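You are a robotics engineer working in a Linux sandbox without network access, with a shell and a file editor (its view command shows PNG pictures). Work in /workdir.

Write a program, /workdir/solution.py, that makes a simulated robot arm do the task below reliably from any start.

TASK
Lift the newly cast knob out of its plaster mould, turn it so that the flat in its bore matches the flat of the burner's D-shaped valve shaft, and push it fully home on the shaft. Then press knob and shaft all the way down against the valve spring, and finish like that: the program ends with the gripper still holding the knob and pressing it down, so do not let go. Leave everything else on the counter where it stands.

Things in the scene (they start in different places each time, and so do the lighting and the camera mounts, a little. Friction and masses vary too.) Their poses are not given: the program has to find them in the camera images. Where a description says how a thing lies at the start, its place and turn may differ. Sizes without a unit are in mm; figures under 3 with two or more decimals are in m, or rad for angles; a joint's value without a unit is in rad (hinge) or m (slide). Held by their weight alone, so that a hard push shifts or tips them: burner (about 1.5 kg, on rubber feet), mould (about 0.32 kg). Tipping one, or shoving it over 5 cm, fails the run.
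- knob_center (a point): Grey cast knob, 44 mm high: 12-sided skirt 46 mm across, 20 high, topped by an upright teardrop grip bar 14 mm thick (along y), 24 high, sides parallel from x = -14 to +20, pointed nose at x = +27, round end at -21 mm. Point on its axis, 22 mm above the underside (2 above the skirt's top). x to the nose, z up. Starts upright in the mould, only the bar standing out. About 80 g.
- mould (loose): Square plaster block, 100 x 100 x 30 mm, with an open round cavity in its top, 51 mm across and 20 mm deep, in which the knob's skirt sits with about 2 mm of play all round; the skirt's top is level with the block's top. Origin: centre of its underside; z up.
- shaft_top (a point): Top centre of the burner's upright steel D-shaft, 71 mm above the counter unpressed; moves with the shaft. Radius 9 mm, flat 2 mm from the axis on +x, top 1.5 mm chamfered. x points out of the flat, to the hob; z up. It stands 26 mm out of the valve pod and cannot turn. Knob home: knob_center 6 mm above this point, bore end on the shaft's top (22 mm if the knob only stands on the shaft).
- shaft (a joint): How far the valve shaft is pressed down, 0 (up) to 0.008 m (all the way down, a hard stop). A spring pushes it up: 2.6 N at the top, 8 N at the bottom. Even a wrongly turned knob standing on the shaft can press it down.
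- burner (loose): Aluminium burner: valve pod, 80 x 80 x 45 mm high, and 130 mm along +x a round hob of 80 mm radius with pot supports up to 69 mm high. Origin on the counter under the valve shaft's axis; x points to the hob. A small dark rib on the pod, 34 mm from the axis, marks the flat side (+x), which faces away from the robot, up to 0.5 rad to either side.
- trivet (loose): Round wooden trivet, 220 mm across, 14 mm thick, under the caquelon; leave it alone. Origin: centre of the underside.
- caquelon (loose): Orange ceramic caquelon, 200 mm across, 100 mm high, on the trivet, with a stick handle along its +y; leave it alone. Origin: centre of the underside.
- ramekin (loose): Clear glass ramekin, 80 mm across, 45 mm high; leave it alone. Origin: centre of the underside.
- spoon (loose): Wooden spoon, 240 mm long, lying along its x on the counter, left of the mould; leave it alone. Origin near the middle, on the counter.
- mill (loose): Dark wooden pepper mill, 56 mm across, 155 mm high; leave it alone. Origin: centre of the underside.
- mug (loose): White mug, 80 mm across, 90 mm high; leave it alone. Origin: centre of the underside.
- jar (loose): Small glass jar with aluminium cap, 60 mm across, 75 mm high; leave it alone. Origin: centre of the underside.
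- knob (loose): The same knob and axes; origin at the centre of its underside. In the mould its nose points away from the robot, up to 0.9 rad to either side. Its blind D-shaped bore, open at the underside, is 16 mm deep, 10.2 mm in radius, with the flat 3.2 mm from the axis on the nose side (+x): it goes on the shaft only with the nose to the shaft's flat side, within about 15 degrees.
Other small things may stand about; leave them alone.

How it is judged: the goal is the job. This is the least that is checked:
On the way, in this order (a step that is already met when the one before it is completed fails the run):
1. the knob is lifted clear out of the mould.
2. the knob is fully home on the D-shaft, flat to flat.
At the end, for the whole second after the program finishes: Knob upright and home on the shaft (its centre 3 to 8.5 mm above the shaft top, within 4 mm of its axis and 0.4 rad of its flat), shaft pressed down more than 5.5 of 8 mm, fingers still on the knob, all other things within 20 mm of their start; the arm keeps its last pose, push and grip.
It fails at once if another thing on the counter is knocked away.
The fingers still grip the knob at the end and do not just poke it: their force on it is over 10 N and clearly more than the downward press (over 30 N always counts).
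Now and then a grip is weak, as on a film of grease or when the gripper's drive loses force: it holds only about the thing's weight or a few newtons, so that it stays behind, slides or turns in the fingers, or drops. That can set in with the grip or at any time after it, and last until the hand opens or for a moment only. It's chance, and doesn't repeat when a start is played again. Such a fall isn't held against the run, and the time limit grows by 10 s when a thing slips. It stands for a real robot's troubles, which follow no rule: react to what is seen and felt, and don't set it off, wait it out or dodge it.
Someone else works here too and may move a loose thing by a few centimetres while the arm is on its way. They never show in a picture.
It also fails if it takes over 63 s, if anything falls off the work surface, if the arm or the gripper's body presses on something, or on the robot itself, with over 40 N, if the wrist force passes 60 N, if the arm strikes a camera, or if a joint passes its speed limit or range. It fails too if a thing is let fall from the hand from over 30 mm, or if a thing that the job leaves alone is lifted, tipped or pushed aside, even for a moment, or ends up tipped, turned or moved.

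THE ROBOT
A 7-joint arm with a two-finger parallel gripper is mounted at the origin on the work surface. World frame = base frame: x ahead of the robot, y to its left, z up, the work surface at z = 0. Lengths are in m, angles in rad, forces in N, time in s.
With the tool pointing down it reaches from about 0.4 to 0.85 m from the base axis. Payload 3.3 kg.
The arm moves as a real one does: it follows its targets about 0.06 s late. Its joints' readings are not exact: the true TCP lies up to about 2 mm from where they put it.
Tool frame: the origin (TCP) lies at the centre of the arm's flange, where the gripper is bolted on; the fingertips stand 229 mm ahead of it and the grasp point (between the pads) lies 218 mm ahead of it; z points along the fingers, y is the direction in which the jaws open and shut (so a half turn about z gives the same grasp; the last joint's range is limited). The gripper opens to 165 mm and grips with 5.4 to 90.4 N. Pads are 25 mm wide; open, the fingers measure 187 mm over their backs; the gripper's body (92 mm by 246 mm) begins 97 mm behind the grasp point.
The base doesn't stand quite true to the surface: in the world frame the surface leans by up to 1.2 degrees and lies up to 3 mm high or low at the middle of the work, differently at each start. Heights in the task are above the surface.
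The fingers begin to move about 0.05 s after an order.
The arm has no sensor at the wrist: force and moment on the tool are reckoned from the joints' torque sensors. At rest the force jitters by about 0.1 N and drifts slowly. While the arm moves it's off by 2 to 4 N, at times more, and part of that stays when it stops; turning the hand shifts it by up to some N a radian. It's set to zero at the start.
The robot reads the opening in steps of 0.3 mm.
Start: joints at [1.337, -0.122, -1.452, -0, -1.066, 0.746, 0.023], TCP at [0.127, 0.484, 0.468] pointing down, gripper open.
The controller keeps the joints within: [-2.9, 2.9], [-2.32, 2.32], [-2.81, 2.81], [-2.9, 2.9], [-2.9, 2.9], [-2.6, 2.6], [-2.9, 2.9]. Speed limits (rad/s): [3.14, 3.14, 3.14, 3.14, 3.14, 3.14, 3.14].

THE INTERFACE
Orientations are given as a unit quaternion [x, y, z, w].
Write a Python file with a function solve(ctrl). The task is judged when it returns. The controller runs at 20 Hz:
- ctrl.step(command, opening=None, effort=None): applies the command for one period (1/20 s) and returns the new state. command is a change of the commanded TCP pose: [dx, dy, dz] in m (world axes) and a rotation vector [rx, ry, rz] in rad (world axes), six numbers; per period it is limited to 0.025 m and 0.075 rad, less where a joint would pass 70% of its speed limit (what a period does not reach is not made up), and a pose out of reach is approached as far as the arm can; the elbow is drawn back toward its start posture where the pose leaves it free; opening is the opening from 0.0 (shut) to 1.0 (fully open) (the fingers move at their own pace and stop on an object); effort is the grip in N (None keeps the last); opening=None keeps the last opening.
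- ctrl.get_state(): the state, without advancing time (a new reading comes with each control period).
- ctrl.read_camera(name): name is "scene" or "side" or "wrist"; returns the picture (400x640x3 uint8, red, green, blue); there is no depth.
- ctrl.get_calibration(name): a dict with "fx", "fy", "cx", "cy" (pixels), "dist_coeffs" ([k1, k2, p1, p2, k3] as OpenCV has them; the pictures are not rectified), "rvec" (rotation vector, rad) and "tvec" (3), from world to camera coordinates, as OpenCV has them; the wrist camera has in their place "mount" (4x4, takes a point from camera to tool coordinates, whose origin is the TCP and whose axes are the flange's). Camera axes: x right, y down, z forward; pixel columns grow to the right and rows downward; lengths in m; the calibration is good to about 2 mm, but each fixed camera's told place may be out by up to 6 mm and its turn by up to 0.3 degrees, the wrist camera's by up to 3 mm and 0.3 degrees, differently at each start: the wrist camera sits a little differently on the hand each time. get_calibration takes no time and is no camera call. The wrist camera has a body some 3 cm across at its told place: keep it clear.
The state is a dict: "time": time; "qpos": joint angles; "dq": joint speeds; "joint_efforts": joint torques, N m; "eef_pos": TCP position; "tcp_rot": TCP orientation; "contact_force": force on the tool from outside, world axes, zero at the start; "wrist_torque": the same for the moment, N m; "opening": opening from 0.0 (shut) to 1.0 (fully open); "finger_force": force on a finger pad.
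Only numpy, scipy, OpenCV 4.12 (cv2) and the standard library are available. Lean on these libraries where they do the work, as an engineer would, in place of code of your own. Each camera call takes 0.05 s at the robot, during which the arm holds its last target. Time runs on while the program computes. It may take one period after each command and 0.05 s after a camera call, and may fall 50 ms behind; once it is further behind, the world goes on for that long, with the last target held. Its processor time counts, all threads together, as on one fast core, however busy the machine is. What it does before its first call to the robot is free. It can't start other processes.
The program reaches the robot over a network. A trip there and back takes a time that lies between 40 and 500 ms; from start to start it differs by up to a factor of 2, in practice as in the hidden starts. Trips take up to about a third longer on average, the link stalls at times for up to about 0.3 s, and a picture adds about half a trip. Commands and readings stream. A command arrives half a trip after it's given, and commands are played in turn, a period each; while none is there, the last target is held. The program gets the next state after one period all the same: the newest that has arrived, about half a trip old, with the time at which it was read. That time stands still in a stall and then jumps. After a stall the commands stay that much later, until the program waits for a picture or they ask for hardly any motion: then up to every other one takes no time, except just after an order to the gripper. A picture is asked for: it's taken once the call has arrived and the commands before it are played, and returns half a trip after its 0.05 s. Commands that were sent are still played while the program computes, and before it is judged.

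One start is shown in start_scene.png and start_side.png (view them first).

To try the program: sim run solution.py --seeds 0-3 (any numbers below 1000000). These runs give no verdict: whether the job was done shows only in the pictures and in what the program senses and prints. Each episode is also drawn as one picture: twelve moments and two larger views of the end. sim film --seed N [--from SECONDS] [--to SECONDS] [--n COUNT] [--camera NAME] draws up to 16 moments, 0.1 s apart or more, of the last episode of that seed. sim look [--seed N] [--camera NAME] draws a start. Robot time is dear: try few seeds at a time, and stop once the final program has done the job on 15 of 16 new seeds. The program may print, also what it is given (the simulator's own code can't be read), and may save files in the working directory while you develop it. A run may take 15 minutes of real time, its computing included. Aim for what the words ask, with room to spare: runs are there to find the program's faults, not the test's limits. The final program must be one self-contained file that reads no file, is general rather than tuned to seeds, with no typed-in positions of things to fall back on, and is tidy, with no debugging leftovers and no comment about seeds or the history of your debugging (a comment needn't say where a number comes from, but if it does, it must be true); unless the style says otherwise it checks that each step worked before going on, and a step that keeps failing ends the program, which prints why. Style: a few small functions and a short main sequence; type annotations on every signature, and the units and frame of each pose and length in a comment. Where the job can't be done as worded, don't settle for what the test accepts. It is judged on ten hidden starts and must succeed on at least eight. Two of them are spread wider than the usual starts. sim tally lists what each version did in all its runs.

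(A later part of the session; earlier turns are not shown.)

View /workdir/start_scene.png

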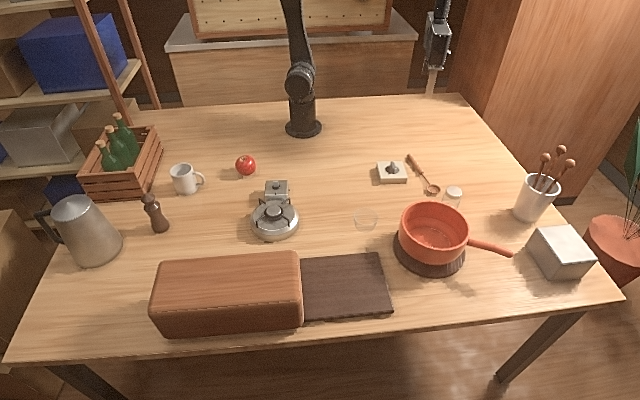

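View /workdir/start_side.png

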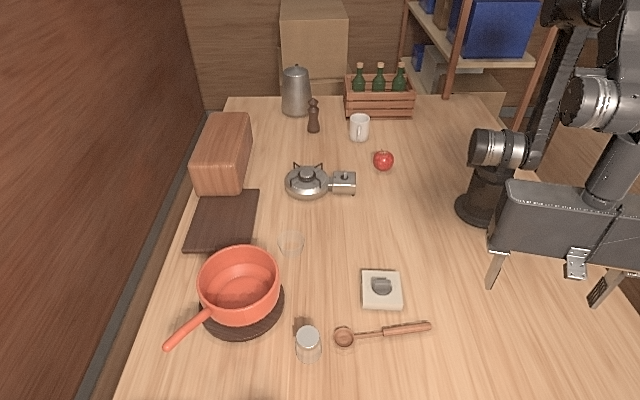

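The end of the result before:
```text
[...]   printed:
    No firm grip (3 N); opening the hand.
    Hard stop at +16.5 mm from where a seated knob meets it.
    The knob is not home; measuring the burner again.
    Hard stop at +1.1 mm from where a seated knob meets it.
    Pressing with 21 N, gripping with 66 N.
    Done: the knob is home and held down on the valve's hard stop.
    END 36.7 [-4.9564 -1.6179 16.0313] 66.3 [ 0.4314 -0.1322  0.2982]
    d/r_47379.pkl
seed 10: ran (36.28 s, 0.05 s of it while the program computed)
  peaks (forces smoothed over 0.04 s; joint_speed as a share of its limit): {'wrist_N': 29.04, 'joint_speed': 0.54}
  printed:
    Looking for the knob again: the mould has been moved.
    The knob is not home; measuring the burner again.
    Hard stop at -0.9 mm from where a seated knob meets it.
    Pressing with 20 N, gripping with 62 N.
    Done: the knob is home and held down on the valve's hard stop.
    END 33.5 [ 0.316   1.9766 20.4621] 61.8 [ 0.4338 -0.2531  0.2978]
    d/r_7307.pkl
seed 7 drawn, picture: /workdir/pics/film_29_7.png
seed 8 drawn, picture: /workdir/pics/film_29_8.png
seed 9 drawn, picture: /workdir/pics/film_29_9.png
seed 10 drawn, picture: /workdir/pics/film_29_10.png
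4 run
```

```bash
cd /workdir; sim run solution.py --seeds 100-107
```

```text
seed 100: ran (27.52 s)
  peaks (forces smoothed over 0.04 s; joint_speed as a share of its limit): {'wrist_N': 28.57, 'joint_speed': 0.57}
  printed:
    Hard stop at -1.1 mm from where a seated knob meets it.
    Pressing with 19 N, gripping with 65 N.
    Done: the knob is home and held down on the valve's hard stop.
seed 101: ran (32.42 s)
  peaks (forces smoothed over 0.04 s; joint_speed as a share of its limit): {'wrist_N': 22.77, 'joint_speed': 0.55}
  printed:
    Hard stop at -2.2 mm from where a seated knob meets it.
    Pressing with 19 N, gripping with 64 N.
    Done: the knob is home and held down on the valve's hard stop.
seed 102: ran (29.87 s, 0.05 s of it while the program computed)
  peaks (forces smoothed over 0.04 s; joint_speed as a share of its limit): {'wrist_N': 24.98, 'joint_speed': 0.48}; upsets: ['burner was moved 26 mm at 15.1 s']
  printed:
    Hard stop at +1.2 mm from where a seated knob meets it.
    Pressing with 20 N, gripping with 61 N.
    Done: the knob is home and held down on the valve's hard stop.
seed 103: ran (27.52 s)
  peaks (forces smoothed over 0.04 s; joint_speed as a share of its limit): {'wrist_N': 15.12, 'joint_speed': 0.49}; upsets: ['burner was moved 18 mm at 15.7 s']
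  printed:
    Hard stop at +0.6 mm from where a seated knob meets it.
    Pressing with 17 N, gripping with 64 N.
    Done: the knob is home and held down on the valve's hard stop.
seed 104: ran (26.65 s)
  peaks (forces smoothed over 0.04 s; joint_speed as a share of its limit): {'wrist_N': 31.8, 'joint_speed': 0.49}
  printed:
    Hard stop at -1.0 mm from where a seated knob meets it.
    Pressing with 19 N, gripping with 64 N.
    Done: the knob is home and held down on the valve's hard stop.
seed 105: ran (28.76 s)
  peaks (forces smoothed over 0.04 s; joint_speed as a share of its limit): {'wrist_N': 18.87, 'joint_speed': 0.51}; upsets: ['burner was moved 29 mm at 2.7 s']
  printed:
    No firm grip (23 N); opening the hand.
    Hard stop at +1.3 mm from where a seated knob meets it.
    The grip has weakened; renewing it.
    Pressing with 18 N, gripping with 74 N.
    Done: the knob is home and held down on the valve's hard stop.
seed 106: ran (27.34 s)
  peaks (forces smoothed over 0.04 s; joint_speed as a share of its limit): {'wrist_N': 18.38, 'joint_speed': 0.56}
  printed:
    Hard stop at +1.1 mm from where a seated knob meets it.
    Pressing with 20 N, gripping with 61 N.
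    Done: the knob is home and held down on the valve's hard stop.
seed 107: ran (28.43 s)
  peaks (forces smoothed over 0.04 s; joint_speed as a share of its limit): {'wrist_N': 28.5, 'joint_speed': 0.57}
  printed:
    Hard stop at -0.3 mm from where a seated knob meets it.
    Pressing with 15 N, gripping with 66 N.
    Done: the knob is home and held down on the valve's hard stop.
seed 100 drawn, picture: /workdir/pics/film_37_100.png
seed 101 drawn, picture: /workdir/pics/film_37_101.png
seed 102 drawn, picture: /workdir/pics/film_37_102.png
seed 103 drawn, picture: /workdir/pics/film_37_103.png
seed 104 drawn, picture: /workdir/pics/film_37_104.png
seed 105 drawn, picture: /workdir/pics/film_37_105.png
seed 106 drawn, picture: /workdir/pics/film_37_106.png
seed 107 drawn, picture: /workdir/pics/film_37_107.png
8 run
```

```bash
cd /workdir; sim run solution.py --seeds 108-115; python3 -c "
import cv2,glob,numpy as np
F=[sorted(glob.glob(f'pics/film_*_{s}.png'))[-1] for s in range(100,116)]
T=[]
for f in F:
    im=cv2.imread(f);T.append(np.hstack([cv2.resize(im[675:,150:450],(160,240)),im[775:1015,780:1090]]))
cv2.imwrite('m1.png',np.vstack([np.hstack(T[4*k:4*k+4]) for k in range(4)]))"
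```

View /workdir/m1.png

```text
seed 108: ran (32.97 s, 0.05 s of it while the program computed)
  peaks (forces smoothed over 0.04 s; joint_speed as a share of its limit): {'wrist_N': 23.69, 'joint_speed': 0.49}; upsets: ['burner was moved 27 mm at 17.0 s']
  printed:
    Hard stop at +1.4 mm from where a seated knob meets it.
    Pressing with 19 N, gripping with 66 N.
    Done: the knob is home and held down on the valve's hard stop.
seed 109: ran (29.67 s)
  peaks (forces smoothed over 0.04 s; joint_speed as a share of its limit): {'wrist_N': 27.87, 'joint_speed': 0.49}
  printed:
    Hard stop at +2.0 mm from where a seated knob meets it.
    Pressing with 20 N, gripping with 64 N.
    Done: the knob is home and held down on the valve's hard stop.
seed 110: ran (29.77 s, 0.05 s of it while the program computed)
  peaks (forces smoothed over 0.04 s; joint_speed as a share of its limit): {'wrist_N': 25.12, 'joint_speed': 0.5}
  printed:
    No firm grip (4 N); opening the hand.
    Hard stop at +2.2 mm from where a seated knob meets it.
    Pressing with 21 N, gripping with 63 N.
    Done: the knob is home and held down on the valve's hard stop.
seed 111: ran (34.97 s)
  peaks (forces smoothed over 0.04 s; joint_speed as a share of its limit): {'wrist_N': 20.43, 'joint_speed': 0.52}
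  printed:
    Hard stop at +0.9 mm from where a seated knob meets it.
    Pressing with 19 N, gripping with 64 N.
    Done: the knob is home and held down on the valve's hard stop.
seed 112: ran (28.1 s)
  peaks (forces smoothed over 0.04 s; joint_speed as a share of its limit): {'wrist_N': 26.32, 'joint_speed': 0.57}
  printed:
    Hard stop at -2.2 mm from where a seated knob meets it.
    Pressing with 19 N, gripping with 64 N.
    Done: the knob is home and held down on the valve's hard stop.
seed 113: ran (31.59 s)
  peaks (forces smoothed over 0.04 s; joint_speed as a share of its limit): {'wrist_N': 24.55, 'joint_speed': 0.49}
  printed:
    Hard stop at -1.3 mm from where a seated knob meets it.
    Pressing with 20 N, gripping with 63 N.
    Done: the knob is home and held down on the valve's hard stop.
seed 114: ran (28.3 s, 0.05 s of it while the program computed)
  peaks (forces smoothed over 0.04 s; joint_speed as a share of its limit): {'wrist_N': 21.32, 'joint_speed': 0.5}
  printed:
    Hard stop at -0.3 mm from where a seated knob meets it.
    Pressing with 17 N, gripping with 62 N.
    Done: the knob is home and held down on the valve's hard stop.
seed 115: ran (28.71 s)
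  peaks (forces smoothed over 0.04 s; joint_speed as a share of its limit): {'wrist_N': 25.99, 'joint_speed': 0.56}
  printed:
    Hard stop at -2.5 mm from where a seated knob meets it.
    Pressing with 19 N, gripping with 62 N.
    Done: the knob is home and held down on the valve's hard stop.
seed 108 drawn, picture: /workdir/pics/film_45_108.png
seed 109 drawn, picture: /workdir/pics/film_45_109.png
seed 110 drawn, picture: /workdir/pics/film_45_110.png
seed 111 drawn, picture: /workdir/pics/film_45_111.png
seed 112 drawn, picture: /workdir/pics/film_45_112.png
seed 113 drawn, picture: /workdir/pics/film_45_113.png
seed 114 drawn, picture: /workdir/pics/film_45_114.png
seed 115 drawn, picture: /workdir/pics/film_45_115.png
8 run
```

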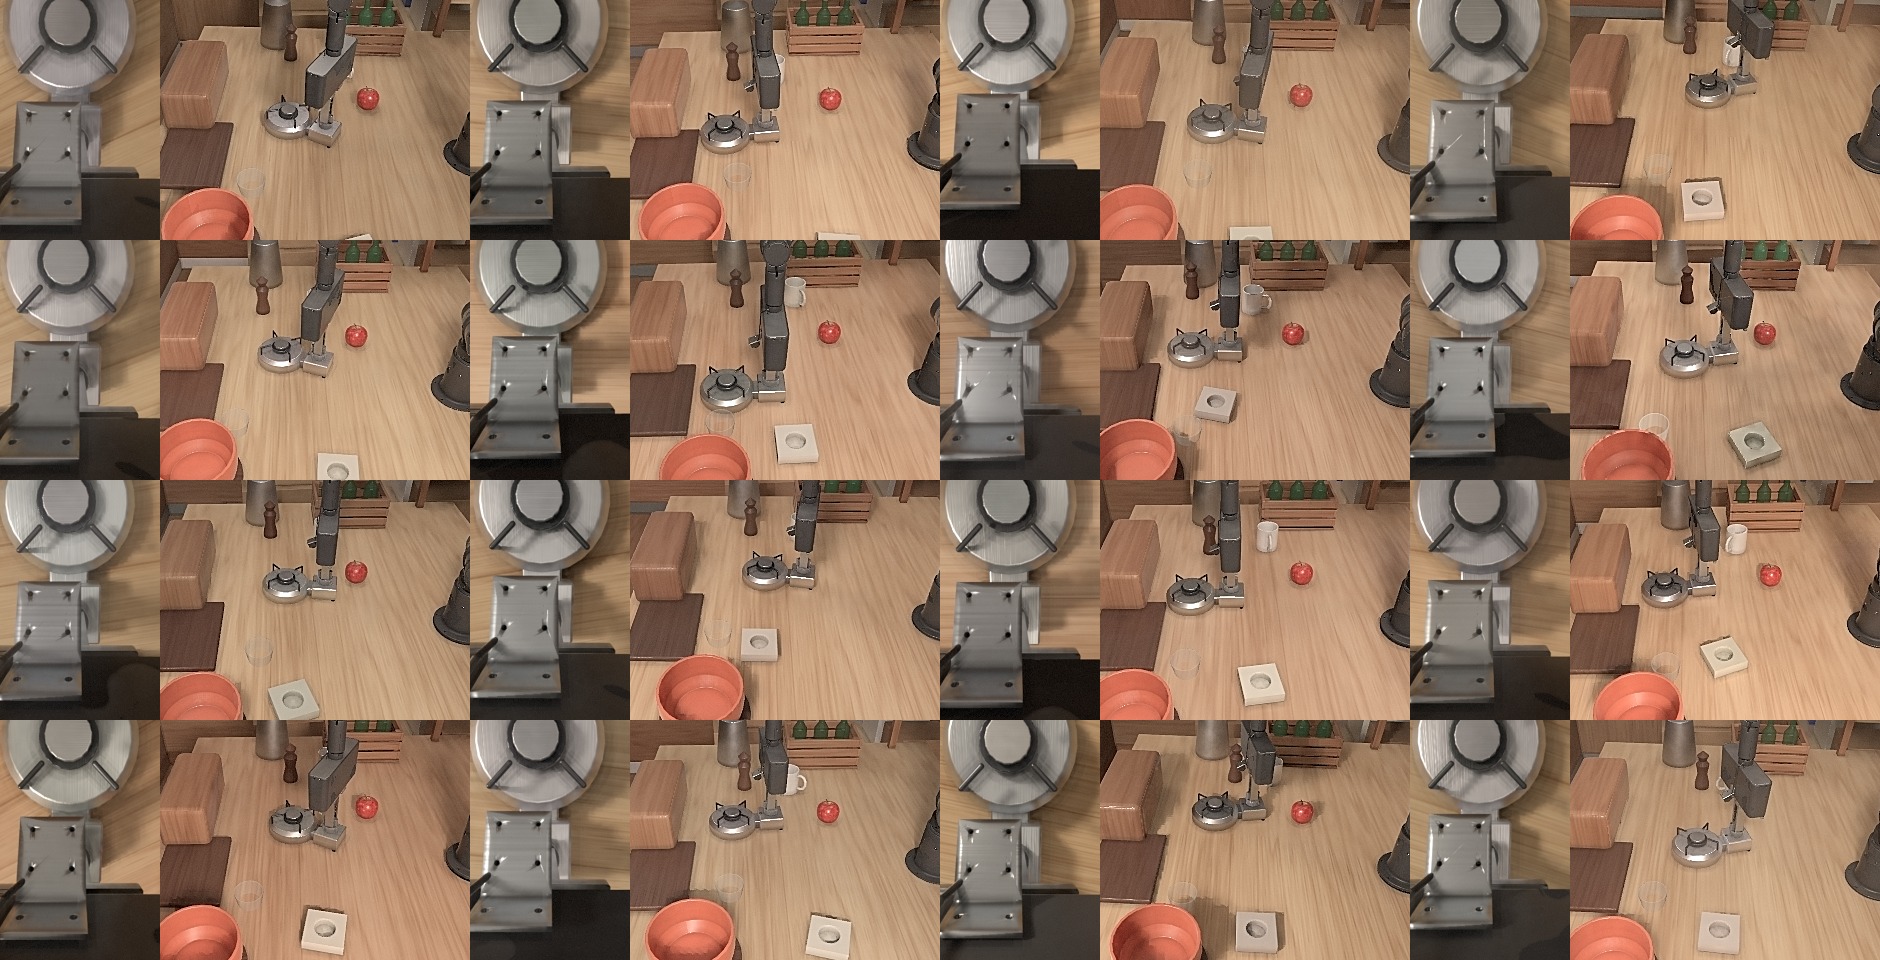

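```bash
cd /workdir; grep -n -i -E 'dbg|seed|debug|pickle|open\(' solution.py; wc -l solution.py; sed -n '1,60p;290,560p' solution.py; sim tally
```

```text
583 solution.py
"""Take the knob out of its mould, push it home on the burner's D-shaft and press it down.

Lengths are in m, angles in rad, forces in N. A "pose" is [x, y, z, yaw] in the world frame:
for the mould the centre of its top, for the knob the centre of its skirt's top (yaw to the
nose), for the burner the centre of the pod's top (yaw to the hob).
An "outline" is a 2xNx3 array: edge points and their outward normals, in the frame of such a pose.
"""
from __future__ import annotations

from dataclasses import dataclass
from typing import Any, Callable, Iterator

import cv2
import numpy as np
from scipy.optimize import minimize
from scipy.spatial.transform import Rotation

Array = np.ndarray

# The things (m).
MOULD_TOP = 0.030      # above the counter
POD_TOP = 0.045        # above the counter
SHAFT_HEIGHT = 0.026   # above the pod, unpressed
SHAFT_TRAVEL = 0.008
SKIRT_HEIGHT = 0.020
BAR_HEIGHT = 0.024     # above the skirt
BORE_DEPTH = 0.016

# The hand (m, N).
FINGER_LENGTH = 0.229  # TCP to fingertips, along the tool's z
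MAX_OPENING = 0.165
OPEN = 0.028           # clears the bar, and leaves the fingertips over the skirt
TIP_GAP = 0.001        # fingertips above the skirt while gripping
VIEW_HEIGHT = 0.080    # fingertips above a pose that is being looked at
CARRY_HEIGHT = 0.125   # fingertips above the counter between places
STIFFNESS = 5000.0     # of the arm against a vertical contact, N/m
FIRM_GRIP = 60.0
LIGHT_GRIP = 5.4

# Upward forces on the tool (N).
TOUCH = 6.0            # the fingertips have landed
BLOCKED = 13.0         # more than the valve's spring gives
PRESS = 18.0           # held at the end
SLIDE = 23.0           # more than a light grip holds


class StepFailed(Exception):
    """A step did not work; the message says why."""


class KnobLost(StepFailed):
    """The knob is not between the fingers."""


# ---------------------------------------------------------------- pictures

@dataclass
class View:
    """An undistorted picture."""
    light: Array   # brightness, about 1 on the counter
    return pose if min(shares) > 0.65 else None


def mould_unmoved(view: View, mould: Array) -> bool:
    """Whether the edges that show beside the hand fit the pose mould about as well as any place near it."""
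    moves = grid(np.zeros(3), 0.036, 0.003).reshape(-1, 3)
    scores = strength(contrast(view, view.grey, MOULD, mould + np.c_[moves, 0 * moves[:, 0]], 0.002))
    return scores[np.linalg.norm(moves, axis=1) < 0.004].max() > 0.9 * scores.max()


def burner_unmoved(view: View, burner: Array) -> bool:
    """Whether the hob's dark ring, which shows while the hand hides the pod, agrees with the pose burner."""
    hob = burner + np.r_[turn(burner[3]) @ [0.130, 0, 0.008], 0]  # pose of the ring, 24 to 31 mm in radius
    return np.linalg.norm(next(dark_rings(view, view.light, hob, 0.024, 0.031, 0.02)) - hob) < 0.008


# ---------------------------------------------------------------- the robot

class Robot:
    """Streams smooth moves with the tool pointing down, and keeps the newest state."""

    def __init__(self, ctrl: Any) -> None:
        self.ctrl = ctrl
        self.calibration = {name: ctrl.get_calibration(name) for name in ("scene", "side", "wrist")}
        self.mount = np.array(self.calibration["wrist"]["mount"], float)  # 4x4, camera to tool (m)
        self.state = ctrl.get_state()
        self.target = self.tool()  # 4x4, commanded tool to world (m)
        self.carrying = False
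        self.held_at = self.tip()  # where the fingertips last had something between them, world (m)

    def tool(self) -> Array:
        """4x4, measured tool to world (m)."""
        pose = np.eye(4)
        pose[:3, :3] = Rotation.from_quat(self.state["tcp_rot"]).as_matrix()
        pose[:3, 3] = self.state["eef_pos"]
        return pose

    def tip(self) -> Array:
        """Measured point between the fingertips, world (m)."""
        return self.tool()[:3] @ [0, 0, FINGER_LENGTH, 1]

    def holding(self) -> bool:
        """Whether the fingers stand about the bar's thickness apart."""
        return 0.010 < self.state["opening"] * MAX_OPENING < 0.018

    def gripping_firmly(self) -> bool:
        return self.state["finger_force"] > 0.8 * FIRM_GRIP

    def step(self, command: Array, **gripper: float) -> None:
        """One control period; command is a shift (m) and a rotation vector (rad) in world axes."""
        self.state = self.ctrl.step(command, **gripper)
        if self.holding() and self.state["finger_force"] > 0:
            self.held_at = self.tip()

    def shift(self, delta: Array, speed: float = 0.22, spin: Array | None = None) -> None:
        """Move the TCP by delta (world, m) and the rotation vector spin (world, rad); speed in m/s."""
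        spin = np.zeros(3) if spin is None else spin
        length = np.linalg.norm(delta)
        seconds = max(length / speed, 1.4 * np.linalg.norm(spin), np.sqrt(4 * length), 0.05)
        u = np.linspace(0, 1, int(np.ceil(20 * seconds)) + 1)
        for share in np.diff(u**3 * (10 - 15 * u + 6 * u**2)):
            self.step(np.r_[delta, spin] * share)
        self.target[:3, 3] += delta
        self.target[:3, :3] = Rotation.from_rotvec(spin).as_matrix() @ self.target[:3, :3]

    def move(self, tip: Array, yaw: float, speed: float = 0.22) -> None:
        """Bring the fingertips to tip (world, m), with the camera on the side yaw points to."""
        rotation = turn(yaw) @ np.diag([-1.0, 1.0, -1.0])
        spin = Rotation.from_matrix(rotation @ self.target[:3, :3].T).as_rotvec()
        self.shift(tip + [0, 0, FINGER_LENGTH] - self.target[:3, 3], speed, spin)

    def move_to_height(self, z: float, speed: float = 0.1) -> None:
        """Bring the fingertips straight up or down to z (world, m)."""
        self.shift(np.array([0, 0, z + FINGER_LENGTH - self.target[2, 3]]), speed)

    def settle(self, periods: int = 3, camera: str = "wrist") -> Array:
        """Come to rest and check the load. A picture waits for all commands, so the state after it is fresh."""
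        for _ in range(periods):
            self.step(np.zeros(6))
        image = self.ctrl.read_camera(camera)
        self.state = self.ctrl.get_state()
        if self.carrying and not self.holding():
            raise KnobLost("the knob slipped out of the fingers")
        return image

    def fingers(self, opening: float, effort: float, periods: int = 5) -> None:
        """Order an opening (m) and a grip (N), and wait for the result unless periods is 0."""
        self.carrying &= opening == 0
        self.step(np.zeros(6), opening=opening / MAX_OPENING, effort=effort)
        if periods:
            self.settle(periods)

    def look(self, camera: str = "wrist", periods: int = 10) -> View:
        """Take a picture at rest and free of contact, and draw the target's record toward the measured pose."""
        image, c = self.settle(periods, camera), self.calibration[camera]
        tool = self.tool()
        self.target[:3, :3] = Rotation.from_matrix([self.target[:3, :3], tool[:3, :3]]).mean().as_matrix()
        self.target[:3, 3] = (self.target[:3, 3] + tool[:3, 3]) / 2
        if camera == "wrist":
            return make_view(image, c, np.linalg.inv(tool @ self.mount)[:3])
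        return make_view(image, c, np.c_[cv2.Rodrigues(c["rvec"])[0], c["tvec"]])

    def upward_force(self) -> float:
        """Force on the tool along the world's z (N)."""
        return float(self.state["contact_force"][2])

    def feel_down(self, heights: Array, limit: float) -> bool:
        """Lower the fingertips through heights (world, m); True once the upward force passes limit (N)."""
        for z in heights:
            self.move_to_height(z)
            self.settle()
            if self.upward_force() > limit:
                return True
        return False


# ---------------------------------------------------------------- the steps

def inspect(robot: Robot, fit: Callable[[View, Array], Array | None], guess: Array,
            yaw: float) -> tuple[Array | None, View]:
    """Measure a thing's pose from above, always at the same place in the picture, ahead of the hand."""
    close, wide = np.array([-0.097, 0.014, VIEW_HEIGHT]), np.array([-0.110, 0.014, 0.2])  # tips, view frame (m)
    offset = close
    for _ in range(5):
        robot.move(np.r_[guess[:2], max(guess[2], MOULD_TOP)] + turn(yaw) @ offset, yaw)
        view = robot.look()
        pose = fit(view, guess)
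        if pose is None and offset is wide:
            break
        if pose is not None and offset is close and np.linalg.norm((pose - guess)[:2]) < 0.016:
            return pose, view
        guess, offset = (guess, wide) if pose is None else (pose, close)
    return None, view


def find_knob_in_mould(robot: Robot, mould: Array) -> tuple[Array, Array]:
    """Poses of mould and knob. Two looks a turn apart also correct the camera's place on the hand."""
    looks: list[tuple[Array, Array]] = []  # [mould, knob] poses, and the tool's x and y axes in the world
    for yaw in (1.0, -0.4, 0.8, -0.6, 0.6):
        found, view = inspect(robot, fit_mould, mould, yaw)
        knob = None if found is None else fit_moulded_knob(view, found)
        if knob is None:
            continue
        mould = found
        looks.append((np.array([mould, knob]), robot.tool()[:2, :2]))
        if len(looks) < 2:
            continue
        poses, axes = map(np.array, zip(*looks[-2:]))
        error = np.linalg.solve(axes[0] - axes[1], (poses[1] - poses[0])[:, :2].mean(axis=0))  # tool frame (m)
        turned = np.linalg.norm(axes[0] - axes[1]) > 1
        if turned and np.linalg.norm(error) < 0.007 and abs(poses[0, 1, 3] - poses[1, 1, 3]) < 0.12:
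            robot.mount[:2, 3] += error
            mean = poses.mean(axis=0)
            mean[:, :2] += axes.mean(axis=0) @ error
            return np.r_[mean[0, :3], mould[3]], mean[1]
    raise StepFailed("no two looks at the knob in its mould agree")


def grip(robot: Robot) -> None:
    """Close on the bar; open and close again if the grip is weak."""
    for _ in range(3):
        robot.fingers(0.0, FIRM_GRIP)
        if robot.holding() and robot.gripping_firmly():
            robot.carrying = True
            return
        print(f"No firm grip ({robot.state['finger_force']:.0f} N); opening the hand.")
        robot.fingers(OPEN, FIRM_GRIP)
    raise KnobLost("the fingers get no firm grip on the bar")


def pick(robot: Robot, knob: Array, mould: Array | None) -> float:
    """Grip the bar with the fingertips on the skirt and lift; returns the skirt's felt z (world, m)."""
    robot.held_at = knob[:3]
    robot.move(knob[:3] + [0, 0, max(VIEW_HEIGHT, robot.tip()[2] - knob[2])], knob[3])
    robot.move_to_height(knob[2] + BAR_HEIGHT + 0.020)
    view = robot.look(periods=6)
    if robot.upward_force() > BLOCKED:
        raise StepFailed("something stands in the way above the knob")
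    if mould is not None and not mould_unmoved(view, mould):
        raise KnobLost("the mould has been moved")
    robot.move(knob[:3] + [0, 0, BAR_HEIGHT + 0.008], knob[3])
    doubt = 0.014 if mould is None else 0.004  # of the seen height (m)
    heights = knob[2] + np.r_[BAR_HEIGHT - 0.005, np.arange(doubt, -doubt - 0.009, -0.004)]
    if not robot.feel_down(heights, robot.upward_force() + TOUCH) or robot.tip()[2] > knob[2] + 0.014:
        raise KnobLost("the fingertips did not land on the skirt")
    skirt = robot.tip()[2]
    robot.move_to_height(skirt + TIP_GAP)
    grip(robot)
    robot.move_to_height(CARRY_HEIGHT)
    robot.settle(0)
    return skirt


def push_home(robot: Robot, burner: Array, z_error: float, nudge: Array) -> float | None:
    """Lower the knob on the shaft to the hard stop; returns the force reading (N) out of contact, None if not home.

    z_error (m) is felt minus seen height; nudge is added to the aim, x and y in the burner's frame (m).
    A knob that only stands on the shaft meets the stop a bore's depth too high.
    """
    level = burner[2] + z_error + SHAFT_HEIGHT + SKIRT_HEIGHT + TIP_GAP  # tips' z when the knob meets the shaft
    home = level - BORE_DEPTH - SHAFT_TRAVEL
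    aim = np.r_[burner[:2], level] + turn(burner[3]) @ [*nudge, 0]
    robot.move(aim + [0, 0, 0.027], burner[3])
    if not burner_unmoved(robot.look(periods=6), burner):
        return None
    free = robot.upward_force()
    robot.move(aim + [0, 0, 0.012], burner[3])
    stopped = robot.feel_down(np.arange(level + 0.006, home - 0.013, -0.004), free + BLOCKED)
    if stopped and robot.tip()[2] > home + BORE_DEPTH / 4:
        # A light grip lets the knob align itself, and slide back up if it has slipped down.
        robot.fingers(0.0, LIGHT_GRIP, 3)
        start = robot.target[2, 3] - FINGER_LENGTH
        stopped = robot.feel_down(np.arange(start - 0.001, home - 0.013, -0.003), free + SLIDE)
        robot.fingers(0.0, FIRM_GRIP, 3)
    above = robot.tip()[2] - home
    print(f"{'Hard stop' if stopped else 'No stop'} at {above * 1000:+.1f} mm from where a seated knob meets it.")
    return free if stopped and above < BORE_DEPTH / 2 else None


def press(robot: Robot, free: float) -> None:
    """Hold the seated knob on the hard stop with a firm grip; free is the force reading (N) out of contact."""
    for _ in range(10):
        excess = robot.upward_force() - free - PRESS
        if abs(excess) > 3.0:
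            robot.shift(np.array([0, 0, excess / STIFFNESS]))
            robot.settle()
        elif robot.gripping_firmly():
            print(f"Pressing with {PRESS + excess:.0f} N, gripping with {robot.state['finger_force']:.0f} N.")
            return
        else:
            print("The grip has weakened; renewing it.")
            robot.fingers(OPEN, FIRM_GRIP)
            grip(robot)
    raise StepFailed("the press on the knob does not settle")


def mount_knob(robot: Robot, burner: Array, z_error: float) -> None:
    """Carry the held knob to the shaft, seat it and press it down; updates the pose burner."""
    for nudge in np.array([[0, 0], [0, 0], [-0.002, 0], [0.002, 0], [0, 0.002], [0, -0.002]]):
        found, _ = inspect(robot, fit_burner, burner, burner[3])
        if found is None:
            raise StepFailed("the wrist camera cannot make out the burner")
        burner[:] = found
        free = push_home(robot, burner, z_error, nudge)
        if free is not None:
            return press(robot, free)
        print("The knob is not home; measuring the burner again.")
        robot.move_to_height(CARRY_HEIGHT)
    raise StepFailed("the knob does not go on the shaft")


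def find_lost_knob(robot: Robot, mould: Array, burner: Array) -> tuple[Array | None, Array]:
    """Open the hand and look where the knob was last held; returns the poses of mould (if it is in it) and knob."""
    guess = np.r_[robot.held_at[:2], MOULD_TOP, 0.0]
    if np.linalg.norm((guess - burner)[:2]) < 0.03:
        guess[2] = burner[2] + SHAFT_HEIGHT
    robot.fingers(OPEN, FIRM_GRIP, 0)
    robot.move_to_height(max(CARRY_HEIGHT, guess[2] + VIEW_HEIGHT))
    if np.linalg.norm((guess - mould)[:2]) < 0.05:
        found, view = inspect(robot, fit_mould, mould, 0.0)
        knob = None if found is None else fit_moulded_knob(view, found)
        if knob is not None:
            return found, knob
        mould = mould if found is None else found
    knob, _ = inspect(robot, lambda view, near: fit_loose_knob(view, near, mould), guess, 0.0)
    if knob is None:
        raise StepFailed("the dropped knob is not to be seen standing upright")
    return None, knob


def run(robot: Robot) -> None:
version 1, p0.py: 1 runs, on seeds 1; peak wrist force 6 N, highest fall 0 mm, largest shift of a thing to be left alone 0 mm
version 2, p1.py: 1 runs, on seeds 1; peak wrist force 6 N, highest fall 0 mm, largest shift of a thing to be left alone 0 mm
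version 3, dev.py: 2 runs, on seeds 1-2; peak wrist force 25 N, highest fall 0 mm, largest shift of a thing to be left alone 0 mm
version 4, dev.py: 4 runs, on seeds 3-6; peak wrist force 39 N, highest fall 0 mm, largest shift of a thing to be left alone 0 mm
version 5, dev.py: 1 runs, on seeds 3; peak wrist force 10 N, highest fall 0 mm, largest shift of a thing to be left alone 0 mm
version 6, dev.py: 6 runs, on seeds 7-12; peak wrist force 30 N, highest fall 0 mm, largest shift of a thing to be left alone 0 mm
version 7, dev.py: 4 runs, on seeds 7-10; peak wrist force 60 N, highest fall 64 mm, largest shift of a thing to be left alone 60 mm
version 8, dev.py: 6 runs, on seeds 7-12; peak wrist force 31 N, highest fall 85 mm, largest shift of a thing to be left alone 0 mm
version 9, dev.py: 4 runs, on seeds 7-10; peak wrist force 29 N, highest fall 22 mm, largest shift of a thing to be left alone 0 mm
version 10, solution.py as it stands: 16 runs, on seeds 100-115; peak wrist force 32 N, highest fall 0 mm, largest shift of a thing to be left alone 0 mm
```

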